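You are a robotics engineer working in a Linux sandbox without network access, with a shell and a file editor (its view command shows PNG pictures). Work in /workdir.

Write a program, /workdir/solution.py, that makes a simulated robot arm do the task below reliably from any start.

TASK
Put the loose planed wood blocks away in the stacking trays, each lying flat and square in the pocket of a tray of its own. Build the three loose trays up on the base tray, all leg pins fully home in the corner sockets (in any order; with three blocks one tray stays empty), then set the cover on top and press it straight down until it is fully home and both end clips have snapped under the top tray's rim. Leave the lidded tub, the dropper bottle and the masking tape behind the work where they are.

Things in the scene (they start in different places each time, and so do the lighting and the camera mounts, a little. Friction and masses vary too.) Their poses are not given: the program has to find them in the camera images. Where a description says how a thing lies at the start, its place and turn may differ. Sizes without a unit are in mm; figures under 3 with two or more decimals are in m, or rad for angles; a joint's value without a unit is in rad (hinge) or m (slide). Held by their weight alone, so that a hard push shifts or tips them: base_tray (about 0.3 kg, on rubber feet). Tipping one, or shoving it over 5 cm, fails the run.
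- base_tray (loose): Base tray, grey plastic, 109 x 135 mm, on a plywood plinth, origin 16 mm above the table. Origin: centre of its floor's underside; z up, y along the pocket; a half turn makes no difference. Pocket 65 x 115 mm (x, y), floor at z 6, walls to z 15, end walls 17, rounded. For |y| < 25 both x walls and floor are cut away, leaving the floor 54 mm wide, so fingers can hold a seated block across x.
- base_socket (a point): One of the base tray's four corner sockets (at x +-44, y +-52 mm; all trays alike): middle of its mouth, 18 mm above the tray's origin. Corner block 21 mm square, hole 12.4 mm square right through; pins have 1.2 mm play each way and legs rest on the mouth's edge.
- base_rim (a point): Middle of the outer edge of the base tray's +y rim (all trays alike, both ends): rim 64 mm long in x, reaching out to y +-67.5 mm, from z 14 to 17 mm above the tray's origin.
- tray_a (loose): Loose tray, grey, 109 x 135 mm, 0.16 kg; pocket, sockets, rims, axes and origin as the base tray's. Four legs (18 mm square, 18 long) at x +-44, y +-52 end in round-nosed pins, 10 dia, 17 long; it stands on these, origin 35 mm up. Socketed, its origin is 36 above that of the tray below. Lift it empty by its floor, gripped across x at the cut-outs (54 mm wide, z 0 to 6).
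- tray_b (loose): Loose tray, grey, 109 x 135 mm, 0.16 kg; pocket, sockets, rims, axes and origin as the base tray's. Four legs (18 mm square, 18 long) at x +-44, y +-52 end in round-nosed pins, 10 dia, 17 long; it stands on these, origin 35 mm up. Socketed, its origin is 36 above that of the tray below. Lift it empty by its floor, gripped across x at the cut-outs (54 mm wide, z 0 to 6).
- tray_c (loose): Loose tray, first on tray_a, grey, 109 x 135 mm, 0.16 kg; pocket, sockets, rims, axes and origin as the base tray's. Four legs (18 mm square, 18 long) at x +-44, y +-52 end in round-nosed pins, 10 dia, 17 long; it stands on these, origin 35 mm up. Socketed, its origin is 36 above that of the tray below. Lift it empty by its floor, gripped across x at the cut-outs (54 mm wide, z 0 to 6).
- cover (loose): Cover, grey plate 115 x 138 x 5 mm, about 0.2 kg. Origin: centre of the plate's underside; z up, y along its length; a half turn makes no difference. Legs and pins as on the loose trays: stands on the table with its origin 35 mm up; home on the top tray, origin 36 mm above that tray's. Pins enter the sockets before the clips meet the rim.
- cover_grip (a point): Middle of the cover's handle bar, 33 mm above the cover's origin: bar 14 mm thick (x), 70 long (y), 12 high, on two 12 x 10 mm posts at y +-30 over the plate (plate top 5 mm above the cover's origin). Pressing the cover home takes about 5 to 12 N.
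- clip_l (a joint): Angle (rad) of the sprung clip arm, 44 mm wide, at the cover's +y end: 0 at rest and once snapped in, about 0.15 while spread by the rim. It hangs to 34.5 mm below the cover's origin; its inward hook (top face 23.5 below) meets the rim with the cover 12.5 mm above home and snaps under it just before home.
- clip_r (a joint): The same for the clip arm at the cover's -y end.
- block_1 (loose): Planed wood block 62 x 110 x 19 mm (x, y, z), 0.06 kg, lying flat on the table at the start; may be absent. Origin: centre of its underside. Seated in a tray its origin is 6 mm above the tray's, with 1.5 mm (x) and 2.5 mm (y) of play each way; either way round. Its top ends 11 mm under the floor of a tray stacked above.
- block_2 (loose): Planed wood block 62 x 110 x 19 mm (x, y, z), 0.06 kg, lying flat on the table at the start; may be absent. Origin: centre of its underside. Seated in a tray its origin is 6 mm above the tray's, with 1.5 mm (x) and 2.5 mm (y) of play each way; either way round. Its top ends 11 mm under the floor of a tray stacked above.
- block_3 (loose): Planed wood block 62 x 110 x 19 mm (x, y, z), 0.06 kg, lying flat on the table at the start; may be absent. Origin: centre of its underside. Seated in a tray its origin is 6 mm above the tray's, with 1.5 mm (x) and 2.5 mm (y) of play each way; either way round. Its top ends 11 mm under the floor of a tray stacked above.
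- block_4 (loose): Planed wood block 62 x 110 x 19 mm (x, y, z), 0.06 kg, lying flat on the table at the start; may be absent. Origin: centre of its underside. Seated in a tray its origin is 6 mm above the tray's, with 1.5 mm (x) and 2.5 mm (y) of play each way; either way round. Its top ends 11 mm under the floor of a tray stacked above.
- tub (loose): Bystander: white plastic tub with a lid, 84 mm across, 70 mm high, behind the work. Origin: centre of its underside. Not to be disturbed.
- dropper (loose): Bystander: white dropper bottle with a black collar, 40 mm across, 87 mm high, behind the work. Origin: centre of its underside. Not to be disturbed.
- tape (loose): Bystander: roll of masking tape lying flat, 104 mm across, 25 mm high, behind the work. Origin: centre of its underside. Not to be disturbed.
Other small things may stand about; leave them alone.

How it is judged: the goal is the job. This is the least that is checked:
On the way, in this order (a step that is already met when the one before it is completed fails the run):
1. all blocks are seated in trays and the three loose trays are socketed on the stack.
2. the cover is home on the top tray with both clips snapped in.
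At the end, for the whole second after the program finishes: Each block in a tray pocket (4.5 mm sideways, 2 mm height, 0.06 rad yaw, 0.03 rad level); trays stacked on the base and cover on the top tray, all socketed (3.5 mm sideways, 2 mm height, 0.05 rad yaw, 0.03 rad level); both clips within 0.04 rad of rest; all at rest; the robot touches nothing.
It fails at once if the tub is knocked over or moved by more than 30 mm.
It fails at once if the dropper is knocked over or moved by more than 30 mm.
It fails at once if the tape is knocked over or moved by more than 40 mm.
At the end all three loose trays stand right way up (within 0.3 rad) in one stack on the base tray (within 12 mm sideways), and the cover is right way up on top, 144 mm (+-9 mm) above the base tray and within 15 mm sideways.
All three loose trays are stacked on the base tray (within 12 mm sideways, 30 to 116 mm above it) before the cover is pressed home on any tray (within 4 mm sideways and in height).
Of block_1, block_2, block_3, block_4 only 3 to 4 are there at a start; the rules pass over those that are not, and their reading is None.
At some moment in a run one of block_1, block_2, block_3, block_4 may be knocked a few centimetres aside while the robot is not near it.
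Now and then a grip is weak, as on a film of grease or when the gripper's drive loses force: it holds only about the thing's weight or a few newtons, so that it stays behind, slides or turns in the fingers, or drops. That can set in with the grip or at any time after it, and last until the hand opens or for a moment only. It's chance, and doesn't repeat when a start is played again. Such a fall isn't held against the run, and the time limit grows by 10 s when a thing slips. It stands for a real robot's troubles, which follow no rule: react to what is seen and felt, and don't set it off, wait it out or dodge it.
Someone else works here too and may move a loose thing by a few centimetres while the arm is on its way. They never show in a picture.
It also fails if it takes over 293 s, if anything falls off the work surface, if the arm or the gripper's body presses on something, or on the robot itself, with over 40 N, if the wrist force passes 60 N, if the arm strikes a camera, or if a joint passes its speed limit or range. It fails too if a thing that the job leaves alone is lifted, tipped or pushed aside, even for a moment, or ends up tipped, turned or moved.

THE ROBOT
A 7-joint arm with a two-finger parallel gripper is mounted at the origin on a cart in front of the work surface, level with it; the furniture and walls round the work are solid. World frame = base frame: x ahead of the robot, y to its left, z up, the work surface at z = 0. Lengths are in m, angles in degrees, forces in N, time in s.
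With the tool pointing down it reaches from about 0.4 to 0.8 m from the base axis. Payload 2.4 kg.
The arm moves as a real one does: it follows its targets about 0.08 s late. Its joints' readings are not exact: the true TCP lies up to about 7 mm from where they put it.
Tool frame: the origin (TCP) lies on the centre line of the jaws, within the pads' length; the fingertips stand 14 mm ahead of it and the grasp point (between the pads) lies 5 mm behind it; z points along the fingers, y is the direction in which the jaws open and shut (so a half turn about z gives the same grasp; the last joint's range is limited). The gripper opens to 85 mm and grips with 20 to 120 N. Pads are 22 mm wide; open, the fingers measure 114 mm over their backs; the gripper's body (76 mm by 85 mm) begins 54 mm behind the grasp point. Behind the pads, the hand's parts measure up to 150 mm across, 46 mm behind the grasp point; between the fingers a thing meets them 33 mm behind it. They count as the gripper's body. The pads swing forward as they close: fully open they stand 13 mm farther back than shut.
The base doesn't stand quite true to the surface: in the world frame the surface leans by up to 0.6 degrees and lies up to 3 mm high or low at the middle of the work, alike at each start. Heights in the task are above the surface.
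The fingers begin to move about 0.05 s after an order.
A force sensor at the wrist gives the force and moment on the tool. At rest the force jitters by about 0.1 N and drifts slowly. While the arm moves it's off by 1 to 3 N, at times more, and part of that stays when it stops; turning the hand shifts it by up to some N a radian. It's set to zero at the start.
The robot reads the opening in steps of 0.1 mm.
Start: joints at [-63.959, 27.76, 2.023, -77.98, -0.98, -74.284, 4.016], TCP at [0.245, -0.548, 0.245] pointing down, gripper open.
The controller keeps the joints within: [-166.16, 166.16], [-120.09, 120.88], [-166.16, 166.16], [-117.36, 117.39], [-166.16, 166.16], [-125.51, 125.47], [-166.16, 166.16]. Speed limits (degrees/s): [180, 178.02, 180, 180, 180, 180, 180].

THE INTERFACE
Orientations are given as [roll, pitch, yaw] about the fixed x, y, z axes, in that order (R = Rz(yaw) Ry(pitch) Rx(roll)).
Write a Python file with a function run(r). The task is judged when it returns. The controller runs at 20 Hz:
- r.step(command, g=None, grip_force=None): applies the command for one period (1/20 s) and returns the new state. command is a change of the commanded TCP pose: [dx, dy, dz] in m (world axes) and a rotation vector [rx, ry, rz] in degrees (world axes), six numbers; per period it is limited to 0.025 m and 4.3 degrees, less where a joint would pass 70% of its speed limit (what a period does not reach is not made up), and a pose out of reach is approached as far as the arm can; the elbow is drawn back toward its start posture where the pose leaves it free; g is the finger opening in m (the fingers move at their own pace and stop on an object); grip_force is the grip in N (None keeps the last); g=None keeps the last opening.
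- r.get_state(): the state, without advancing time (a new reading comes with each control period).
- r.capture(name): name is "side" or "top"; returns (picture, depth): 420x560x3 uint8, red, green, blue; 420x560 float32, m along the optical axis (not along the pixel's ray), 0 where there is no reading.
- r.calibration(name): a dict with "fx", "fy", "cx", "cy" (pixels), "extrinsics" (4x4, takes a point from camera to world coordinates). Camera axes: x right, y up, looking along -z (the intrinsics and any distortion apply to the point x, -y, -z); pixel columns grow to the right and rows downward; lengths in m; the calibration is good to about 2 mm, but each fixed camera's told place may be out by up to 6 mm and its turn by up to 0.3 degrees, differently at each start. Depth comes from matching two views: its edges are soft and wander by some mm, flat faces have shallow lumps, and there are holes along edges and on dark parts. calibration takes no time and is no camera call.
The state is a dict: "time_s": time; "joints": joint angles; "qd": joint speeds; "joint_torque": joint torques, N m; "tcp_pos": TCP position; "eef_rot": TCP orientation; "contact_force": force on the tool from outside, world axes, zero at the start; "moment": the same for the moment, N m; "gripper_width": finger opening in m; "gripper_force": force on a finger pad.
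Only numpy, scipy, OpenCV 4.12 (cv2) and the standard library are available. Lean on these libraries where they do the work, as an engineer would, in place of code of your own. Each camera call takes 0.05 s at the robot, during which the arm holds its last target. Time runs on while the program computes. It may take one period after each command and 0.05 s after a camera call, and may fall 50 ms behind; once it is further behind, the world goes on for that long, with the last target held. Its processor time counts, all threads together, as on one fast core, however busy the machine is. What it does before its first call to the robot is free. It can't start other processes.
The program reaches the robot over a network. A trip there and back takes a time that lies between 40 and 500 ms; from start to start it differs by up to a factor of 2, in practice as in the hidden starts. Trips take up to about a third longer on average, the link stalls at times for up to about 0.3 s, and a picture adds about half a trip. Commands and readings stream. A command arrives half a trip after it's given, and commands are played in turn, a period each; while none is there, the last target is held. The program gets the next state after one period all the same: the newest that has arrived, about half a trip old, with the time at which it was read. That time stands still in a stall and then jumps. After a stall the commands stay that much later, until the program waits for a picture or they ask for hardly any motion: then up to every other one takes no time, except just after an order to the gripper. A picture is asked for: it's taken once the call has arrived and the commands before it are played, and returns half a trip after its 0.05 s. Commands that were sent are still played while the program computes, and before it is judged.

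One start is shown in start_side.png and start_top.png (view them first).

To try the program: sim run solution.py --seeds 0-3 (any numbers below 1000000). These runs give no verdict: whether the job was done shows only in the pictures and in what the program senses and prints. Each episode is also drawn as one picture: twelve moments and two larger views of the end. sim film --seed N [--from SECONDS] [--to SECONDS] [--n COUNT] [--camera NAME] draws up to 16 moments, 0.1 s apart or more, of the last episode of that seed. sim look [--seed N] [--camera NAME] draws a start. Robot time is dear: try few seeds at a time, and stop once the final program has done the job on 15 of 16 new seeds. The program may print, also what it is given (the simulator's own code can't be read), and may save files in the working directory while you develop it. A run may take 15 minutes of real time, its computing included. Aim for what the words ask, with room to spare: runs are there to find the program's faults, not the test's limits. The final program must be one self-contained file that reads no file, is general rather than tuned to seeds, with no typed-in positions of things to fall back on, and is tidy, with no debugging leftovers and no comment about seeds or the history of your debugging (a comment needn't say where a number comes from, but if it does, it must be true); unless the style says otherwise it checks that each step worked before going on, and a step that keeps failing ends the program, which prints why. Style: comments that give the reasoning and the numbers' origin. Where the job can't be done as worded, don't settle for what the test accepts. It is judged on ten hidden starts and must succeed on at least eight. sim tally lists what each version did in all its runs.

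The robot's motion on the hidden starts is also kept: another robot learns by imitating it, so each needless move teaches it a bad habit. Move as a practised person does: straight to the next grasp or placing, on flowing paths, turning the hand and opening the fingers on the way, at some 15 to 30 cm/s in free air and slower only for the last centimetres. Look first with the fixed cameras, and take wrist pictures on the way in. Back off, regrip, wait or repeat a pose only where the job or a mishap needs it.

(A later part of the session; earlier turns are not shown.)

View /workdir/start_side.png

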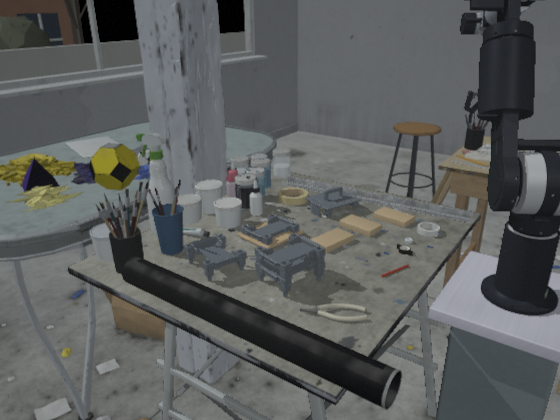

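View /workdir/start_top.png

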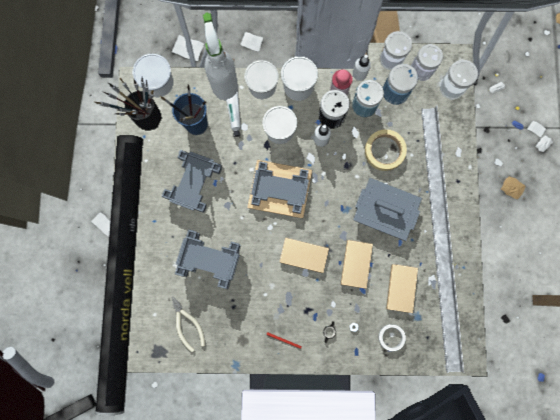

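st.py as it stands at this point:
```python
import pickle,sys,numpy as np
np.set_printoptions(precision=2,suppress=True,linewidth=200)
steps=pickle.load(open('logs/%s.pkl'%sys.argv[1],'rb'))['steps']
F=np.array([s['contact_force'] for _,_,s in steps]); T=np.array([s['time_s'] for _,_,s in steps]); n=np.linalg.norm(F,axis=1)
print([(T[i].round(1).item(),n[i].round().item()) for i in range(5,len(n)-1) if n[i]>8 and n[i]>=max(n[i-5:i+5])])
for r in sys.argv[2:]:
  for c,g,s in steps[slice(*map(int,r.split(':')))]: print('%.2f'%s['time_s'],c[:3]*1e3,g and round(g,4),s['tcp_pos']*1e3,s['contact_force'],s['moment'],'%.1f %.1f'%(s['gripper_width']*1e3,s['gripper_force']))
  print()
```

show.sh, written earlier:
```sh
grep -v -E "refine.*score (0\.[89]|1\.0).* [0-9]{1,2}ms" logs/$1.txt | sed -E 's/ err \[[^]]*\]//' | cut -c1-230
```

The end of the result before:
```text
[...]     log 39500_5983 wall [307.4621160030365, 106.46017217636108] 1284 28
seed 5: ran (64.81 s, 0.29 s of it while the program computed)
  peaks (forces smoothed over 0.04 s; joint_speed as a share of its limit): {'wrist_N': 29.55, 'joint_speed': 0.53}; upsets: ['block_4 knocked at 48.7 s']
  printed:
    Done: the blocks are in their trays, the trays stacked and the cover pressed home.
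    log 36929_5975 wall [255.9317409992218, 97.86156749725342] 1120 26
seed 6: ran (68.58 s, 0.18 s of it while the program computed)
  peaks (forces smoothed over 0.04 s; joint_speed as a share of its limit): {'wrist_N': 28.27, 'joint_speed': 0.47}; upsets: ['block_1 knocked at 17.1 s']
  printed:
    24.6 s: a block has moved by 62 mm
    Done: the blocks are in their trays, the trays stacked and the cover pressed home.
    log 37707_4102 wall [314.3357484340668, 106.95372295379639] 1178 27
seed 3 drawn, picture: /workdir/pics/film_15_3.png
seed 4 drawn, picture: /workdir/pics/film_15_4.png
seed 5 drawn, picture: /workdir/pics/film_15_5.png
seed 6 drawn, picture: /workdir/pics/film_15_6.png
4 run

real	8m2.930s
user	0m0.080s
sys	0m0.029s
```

```bash
cd /workdir; for t in 39422_5343 39500_5983 36929_5975 37707_4102; do echo $t; python3 st.py $t; grep -E "FEEL|FETCH|NOTE|refine.*score 0\.[0-7]" logs/$t.txt | cut -c1-150; grep -E "sight.*inhand" logs/$t.txt | awk '{printf "%s:%s ",$1,$5}'; echo; grep sight logs/$t.txt | grep -o "doubt [0-9.]*" | cut -c7- | tr '\n' ' '; echo; done; sh show.sh 39500_5983 | head -30
python3 - <<'E'
import cv2,numpy as np
cv2.imwrite('pics/z.png',np.vstack([np.hstack([cv2.resize(cv2.imread('pics/film_15_%d.png'%s)[780:980,780:1020],None,fx=2,fy=2,interpolation=cv2.INTER_CUBIC) for s in (3,4,5,6)]),np.hstack([cv2.resize(cv2.imread('pics/film_15_%d.png'%s)[675:1125,:600],(480,360)) for s in (3,4,5,6)])]))
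E
```

View /workdir/pics/z.png

```text
39422_5343
[(6.9, 21.0), (11.6, 16.0), (20.8, 19.0), (29.4, 12.0), (44.3, 17.0), (49.3, 14.0), (69.3, 13.0), (70.8, 31.0)]
  0.60 #0 c1 FETCH block [434.86 -17.07   0.  ] 82 room [16.54 85.  ]
  6.58 #103 c3    refine top block d [-10.09  -1.02   0.     0.     0.     6.19] score 0.50 n 55  7ms
  6.58 #103 c3 NOTE a block has moved by 25 mm
 11.43 #187 c5   FEEL h 1.01 aside [-0.03  0.01] w [-1.92  0.86  7.96] maxlat 2.4 n 42
 11.64 #191 c5 FETCH tray [ 611.94 -222.74   71.  ] 90 room [610.35  77.  ]
 20.57 #347 c8   FEEL h 1.81 aside [-0.29  0.52] w [-0.42  1.4   6.85] maxlat 1.7 n 50
 20.79 #351 c8 FETCH block [417.24 141.56   0.  ] 96 room [ 9.04 80.09]
 29.27 #501 c11   FEEL h -0.07 aside [0. 0.] w [-1.16  0.48  5.54] maxlat 1.5 n 44
 29.48 #505 c11 FETCH tray [652.21 202.72  35.  ] 101 room [64.11 77.  ]
 39.88 #693 c14   FEEL h 1.04 aside [-0.01  0.  ] w [-1.13  0.19  5.01] maxlat 1.4 n 85
 40.10 #697 c14 FETCH block [ 449.11 -183.61    0.  ] 88 room [340.51  85.  ]
 49.12 #856 c17   FEEL h 0.77 aside [-0.01  0.01] w [-1.38  0.57  6.23] maxlat 2.1 n 51
 49.33 #860 c17 FETCH tray [ 611.64 -222.6    35.  ] 90 room [83.48 77.  ]
 58.73 #1028 c20   FEEL h -0.61 aside [-0.16  0.01] w [-1.25 -0.18  3.77] maxlat 1.4 n 60
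 59.32 #1032 c21 FETCH cover [459.04 308.88  35.  ] 5 room [287.66  37.  ]
 70.65 #1236 c24   FEEL h 0.14 aside [-1.21  0.24] w [-6.8   1.55 25.86] maxlat 7.1 n 84
7.21:0.98 7.21:0.98 9.32:0.98 9.32:0.98 18.07:0.97 18.07:0.97 27.07:0.97 27.07:0.97 35.65:0.88 35.65:0.89 46.57:0.98 46.57:0.98 55.73:0.90 55.73:0.89 66.45:0.95 66.45:0.94 
4.5 4.2 4.2 1.3 1.3 0.9 0.9 0.9 0.8 0.9 0.9 0.7 0.8 0.8 0.7 0.7 0.7 0.7 0.8 0.8 0.8 0.8 0.8 
39500_5983
[(6.0, 20.0), (10.4, 12.0), (22.7, 23.0), (27.0, 15.0), (36.0, 24.0), (39.8, 23.0), (44.2, 10.0), (53.1, 11.0), (57.2, 17.0), (61.7, 11.0), (69.4, 12.0), (70.4, 25.0), (70.4, 25.0), (70.4, 25.0), (70.4, 25.0)]
  0.42 #0 c1 FETCH block [ 417.28 -133.16    0.  ] 131 room [13.54 85.  ]
 10.36 #175 c5   FEEL h 0.73 aside [-0.03  0.01] w [-1.45  0.49  5.7 ] maxlat 1.9 n 37
 10.56 #179 c5 FETCH tray [456.41 240.85  71.  ] 55 room [184.96  77.  ]
 12.64 #215 c6    refine side tray d [-0.24  0.41  0.    0.    0.    1.1 ] score 0.79 n 83  15ms
 18.62 #325 c8   FEEL h 1.11 aside [-0.23  0.08] w [-2.52  0.7   6.44] maxlat 3.2 n 46
 18.83 #329 c8 FETCH block [428.73 -14.33   0.  ] 89 room [32.57 85.  ]
 26.92 #477 c11   FEEL h -0.01 aside [-0.05  0.  ] w [-2.76  0.24  9.41] maxlat 3.4 n 42
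 27.12 #481 c11 FETCH tray [456.19 240.64  35.  ] 55 room [160.76  77.  ]
 35.83 #640 c14   FEEL h 0.92 aside [-0.02  0.  ] w [-2.84  0.36  8.4 ] maxlat 3.4 n 59
 36.02 #644 c14 FETCH block [440.13 106.75   0.  ] 84 room [243.16  85.  ]
 44.08 #786 c17   FEEL h 0.51 aside [0. 0.] w [-0.8   0.24  5.14] maxlat 1.4 n 40
 44.27 #790 c17 FETCH tray [ 611.72 -167.56   35.  ] 96 room [102.97  77.  ]
 53.07 #946 c20   FEEL h 0.59 aside [-0.01  0.  ] w [-0.78  0.59  6.83] maxlat 1.4 n 55
 53.26 #950 c20 FETCH block [ 498.79 -237.14    0.  ] -2 room [160.3  85. ]
 61.57 #1100 c23   FEEL h 0.38 aside [-0.03  0.01] w [-1.37  0.51  5.19] maxlat 2.4 n 38
 61.77 #1104 c23 FETCH cover [634.14 277.02  35.  ] 175 room [92.67 37.  ]
 70.34 #1262 c26   FEEL h 0.50 aside [-1.06  0.15] w [-5.73  0.54 24.19] maxlat 6.0 n 53
6.27:0.98 6.27:0.98 8.51:0.98 8.51:0.98 16.33:0.96 16.33:0.95 24.82:0.98 24.82:0.98 32.88:0.93 32.88:0.93 42.07:0.94 42.07:0.94 50.31:0.90 50.31:0.91 59.66:0.98 59.66:0.98 67.72:0.90 67.72:0.88 
4.5 4.3 4.3 1.5 1.5 1.0 1.0 1.0 0.8 0.9 0.9 0.7 0.7 0.7 0.7 0.7 0.7 0.7 0.7 0.7 0.7 0.7 0.7 0.7 0.7 0.7 
36929_5975
[(6.2, 18.0), (11.1, 16.0), (19.1, 14.0), (22.8, 20.0), (36.0, 16.0), (40.0, 17.0), (44.4, 15.0), (52.6, 13.0), (61.0, 9.0), (62.1, 29.0)]
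  0.51 #0 c1 FETCH block [419.45 -15.81   0.  ] 73 room [74.69 85.  ]
 10.88 #183 c5   FEEL h 2.09 aside [0. 0.] w [-0.68  0.58  6.63] maxlat 2.0 n 44
 11.09 #187 c5 FETCH tray [ 535.05 -139.11   71.  ] 163 room [276.27  77.  ]
 18.99 #327 c8   FEEL h 0.52 aside [0. 0.] w [-1.32  0.54  7.29] maxlat 2.4 n 53
 19.19 #331 c8 FETCH block [399.24 155.64   0.  ] 19 room [ 6.09 74.19]
 27.06 #473 c11   FEEL h -0.42 aside [-0.03  0.  ] w [-0.57  0.02  2.25] maxlat 1.2 n 42
 27.45 #477 c12 FETCH tray [ 532.46 -138.02   35.  ] 163 room [275.16  77.  ]
 30.48 #526 c14    refine top tray d [ 0.25  0.05  0.    0.    0.   -0.73] score 0.79 n 86  20ms
 35.83 #628 c15   FEEL h 0.82 aside [-0.01  0.01] w [-1.15  0.73  6.18] maxlat 1.9 n 60
 36.03 #632 c15 FETCH block [ 463.94 -245.36    0.  ] 95 room [384.43  85.  ]
 44.29 #779 c18   FEEL h 1.11 aside [0. 0.] w [-1.39  0.08  5.86] maxlat 1.9 n 39
 44.50 #783 c18 FETCH tray [658.83 193.24  35.  ] 173 room [62.51 77.  ]
 52.50 #928 c21   FEEL h 0.84 aside [-0.05  0.01] w [-1.94  0.2   6.56] maxlat 2.5 n 48
 52.70 #932 c21 FETCH cover [500.01 268.91  35.  ] 165 room [341.45  37.  ]
 62.01 #1098 c24   FEEL h 0.57 aside [-0.86  0.2 ] w [-5.74  1.41 24.41] maxlat 6.7 n 55
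6.43:0.98 6.43:0.99 8.69:0.98 8.69:0.98 16.33:0.86 16.33:0.86 24.94:0.97 24.94:0.97 32.85:0.88 32.85:0.90 42.36:0.95 42.36:0.95 50.11:0.94 50.11:0.92 59.26:0.95 59.26:0.95 
4.5 4.2 4.2 1.3 1.3 0.9 1.0 1.0 0.9 0.9 0.9 0.9 0.9 0.9 0.9 0.9 0.9 0.9 0.9 0.9 0.8 0.9 0.9 
37707_4102
[(6.4, 20.0), (10.5, 13.0), (10.5, 13.0), (10.5, 13.0), (20.8, 16.0), (24.9, 13.0), (29.0, 12.0), (32.8, 10.0), (37.9, 25.0), (41.6, 10.0), (56.1, 11.0), (56.1, 11.0), (64.7, 11.0), (65.8, 29.0)]
  0.46 #0 c1 FETCH block [483.58 -22.32   0.  ] 11 room [20.44 85.  ]
 10.32 #172 c5   FEEL h 0.51 aside [-0.01  0.  ] w [-1.26  0.26  5.35] maxlat 1.4 n 39
 10.48 #176 c5 FETCH tray [ 586.28 -185.66   71.  ] 130 room [236.75  77.  ]
 13.88 #231 c7    refine top block d [-1.08 -0.84  0.    0.    0.   18.13] score 0.57 n 13  7ms
 20.55 #350 c9   FEEL h 0.88 aside [-0.03  0.01] w [-2.25  0.58  8.08] maxlat 2.8 n 77
 20.77 #354 c9 FETCH block [423.71 134.35   0.  ] 113 room [26.54 85.  ]
 24.61 #418 c11    refine top block d [-5.69  7.36  0.    0.    0.   15.17] score 0.38 n 97  4ms
 24.61 #418 c11 NOTE a block has moved by 62 mm
 28.93 #498 c12   FEEL h 0.16 aside [-0.02  0.  ] w [-1.5   0.04  5.55] maxlat 2.1 n 39
 29.13 #502 c12 FETCH tray [579.67 206.42  35.  ] 78 room [42.54 77.  ]
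 31.18 #537 c13    refine side block d [0.36 0.23 0.   0.   0.   1.4 ] score 0.67 n 2  7ms
 37.62 #656 c15   FEEL h 1.03 aside [-0.07 -0.01] w [-2.66  0.29  7.18] maxlat 3.4 n 55
 37.83 #660 c15 FETCH block [ 449.92 -102.01    0.  ] 160 room [54.29 85.  ]
 46.58 #816 c18   FEEL h -5.80 aside [-0.01  0.  ] w [ 0.73 -0.19  2.94] maxlat 0.8 n 59
 47.04 #820 c19 FETCH tray [ 585.38 -184.97   35.  ] 130 room [235.65  77.  ]
 56.04 #978 c22   FEEL h 0.63 aside [-0.03  0.  ] w [-0.76  0.46  5.27] maxlat 1.7 n 58
 56.23 #982 c22 FETCH cover [434.06 307.82  35.  ] 171 room [292.34  37.  ]
 65.72 #1156 c25   FEEL h 0.48 aside [-1.08  0.17] w [-6.22  0.93 25.26] maxlat 6.3 n 56
6.73:0.98 6.73:0.98 8.38:0.98 8.38:0.98 14.50:0.98 14.50:0.98 16.72:0.98 16.72:0.97 26.99:0.94 26.99:0.93 34.87:0.97 34.87:0.97 43.59:0.98 43.59:0.98 53.13:0.94 53.13:0.94 62.92:0.90 62.92:0.90 
4.5 4.2 4.2 2.4 2.4 1.5 1.5 1.5 1.2 1.2 1.0 1.0 1.0 0.8 0.9 0.9 0.8 0.9 0.9 0.9 0.9 0.9 0.9 0.9 0.9 
  0.42 #0 c1 start lean [ 0.    0.    2.35 -9.18  4.31  0.  ] {'top': np.float32(0.19121157), 'side': np.float32(0.16512333)} 8
  0.42 #0 c1 FETCH block [ 417.28 -133.16    0.  ] 131 room [13.54 85.  ]
  3.45 #51 c2   sight 0.98 [(29, 1), (55, 0)] dhand [-6.11 -2.87 -2.85] doubt 4.5  31ms
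  6.27 #98 c4   sight 0.98 [(32, 2), (53, 0), (48, 0)] dhand [ 1.18 -2.11 -0.7 ] doubt 4.3 dload [ 1.61 -1.76  0.01 -1.1   0.02 -2.57] inhand [-0.74 -0.    0.34 -0.29  0.03  0.27] 68ms
  6.27 #98 c4   sight 0.98 [(31, 2), (52, 0), (48, 0)] dhand [ 0.64 -1.09 -0.33] doubt 4.3 dload [ 1.18 -0.64  0.65 -3.62  2.13 -3.98] inhand [-0.9  -0.    0.07  0.01  2.72  0.38] 67ms
  6.27 #98 c4 DELIVER w 61.3 f 30.7
  8.51 #138 c5   sight 0.98 [(35, 1), (55, 0), (64, 0)] dhand [ 1.51 -0.27 -0.19] doubt 1.5 dload [ 1.59 -0.13 -0.02 -0.02 -0.61 -2.46] inhand [-0.9  -0.03  0.18  0.1  -0.39  0.31] 27ms
  8.51 #138 c5   sight 0.98 [(35, 1), (55, 0), (64, 0)] dhand [ 0.78  0.07 -0.03] doubt 1.5 dload [ 1.09  1.03  0.68  0.26 -4.04 -1.05] inhand [-1.78 -0.01 -0.38  3.13 -2.97  0.25] 30ms
 10.36 #175 c5   FEEL h 0.73 aside [-0.03  0.01] w [-1.45  0.49  5.7 ] maxlat 1.9 n 37
 10.56 #179 c5 FETCH tray [456.41 240.85  71.  ] 55 room [184.96  77.  ]
 12.64 #215 c6   sight 0.98 [(41, 1), (62, 0)] dhand [0.54 0.09 0.77] doubt 1.0  23ms
 12.64 #215 c6    refine side tray d [-0.24  0.41  0.    0.    0.    1.1 ] score 0.79 n 83  15ms
 14.22 #242 c7 DELIVER w 52.8 f 40.8
 16.33 #279 c8   sight 0.96 [(35, 1), (57, 0), (112, 4)] dhand [-0.09 -1.11  0.38] doubt 1.0 dload [ 0.14 -0.44  1.33 -2.2   4.13  4.11] inhand [-0.63 -0.04 -0.57 -1.83  2.56 -0.94] 32ms
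 16.33 #279 c8   sight 0.95 [(35, 0), (57, 0), (111, 5)] dhand [-0.42 -0.32  0.4 ] doubt 1.0 dload [-0.24  0.28  2.32 -4.1   5.44  2.99] inhand [-0.54  0.01 -1.54 -4.27  5.03 -0.67] 30ms
 18.62 #325 c8   FEEL h 1.11 aside [-0.23  0.08] w [-2.52  0.7   6.44] maxlat 3.2 n 46
 18.83 #329 c8 FETCH block [428.73 -14.33   0.  ] 89 room [32.57 85.  ]
 21.35 #375 c9   sight 0.99 [(34, 0), (56, 0)] dhand [ 0.1   0.1  -0.06] doubt 0.8  16ms
 22.77 #399 c10 DELIVER w 61.2 f 32.8
 24.82 #435 c11   sight 0.98 [(36, 1), (57, 0), (47, 0)] dhand [-0.15 -0.38 -0.53] doubt 0.9 dload [-0.25 -0.62 -0.36 -0.92 -0.94 -1.01] inhand [-0.83 -0.02  0.07 -1.    0.51  0.25] 32ms
 24.82 #435 c11   sight 0.98 [(36, 1), (57, 0), (47, 0)] dhand [-0.11 -0.22 -0.47] doubt 0.9 dload [-0.29 -0.81 -0.44 -5.57 -9.15 -0.58] inhand [ -1.19   0.     0.21 -10.1   -1.73   0.16] 31ms
 26.92 #477 c11   FEEL h -0.01 aside [-0.05  0.  ] w [-2.76  0.24  9.41] maxlat 3.4 n 42
 27.12 #481 c11 FETCH tray [456.19 240.64  35.  ] 55 room [160.76  77.  ]
 29.21 #517 c12   sight 0.98 [(38, 1), (57, 0)] dhand [0.29 0.03 0.32] doubt 0.7  20ms
 30.79 #544 c13 DELIVER w 52.8 f 38.6
 32.88 #581 c14   sight 0.93 [(36, 1), (58, 0), (83, 5)] dhand [-0.12 -0.22  0.62] doubt 0.7 dload [-0.18 -0.4   0.55 -0.45 -1.05 -1.01] inhand [-0.2   0.    0.62 -0.53  0.49  0.24] 31ms
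 32.88 #581 c14   sight 0.93 [(36, 1), (58, 0), (83, 5)] dhand [-0.11 -0.18  0.53] doubt 0.7 dload [-0.2  -0.47  0.75 -0.19 -3.37 -0.87] inhand [-0.31 -0.    0.34 -2.82  1.28  0.21] 27ms
 35.83 #640 c14   FEEL h 0.92 aside [-0.02  0.  ] w [-2.84  0.36  8.4 ] maxlat 3.4 n 59
 36.02 #644 c14 FETCH block [440.13 106.75   0.  ] 84 room [243.16  85.  ]
 38.48 #685 c15   sight 0.97 [(34, 2), (56, 0)] dhand [-0.01 -0.07  0.14] doubt 0.7  23ms
```

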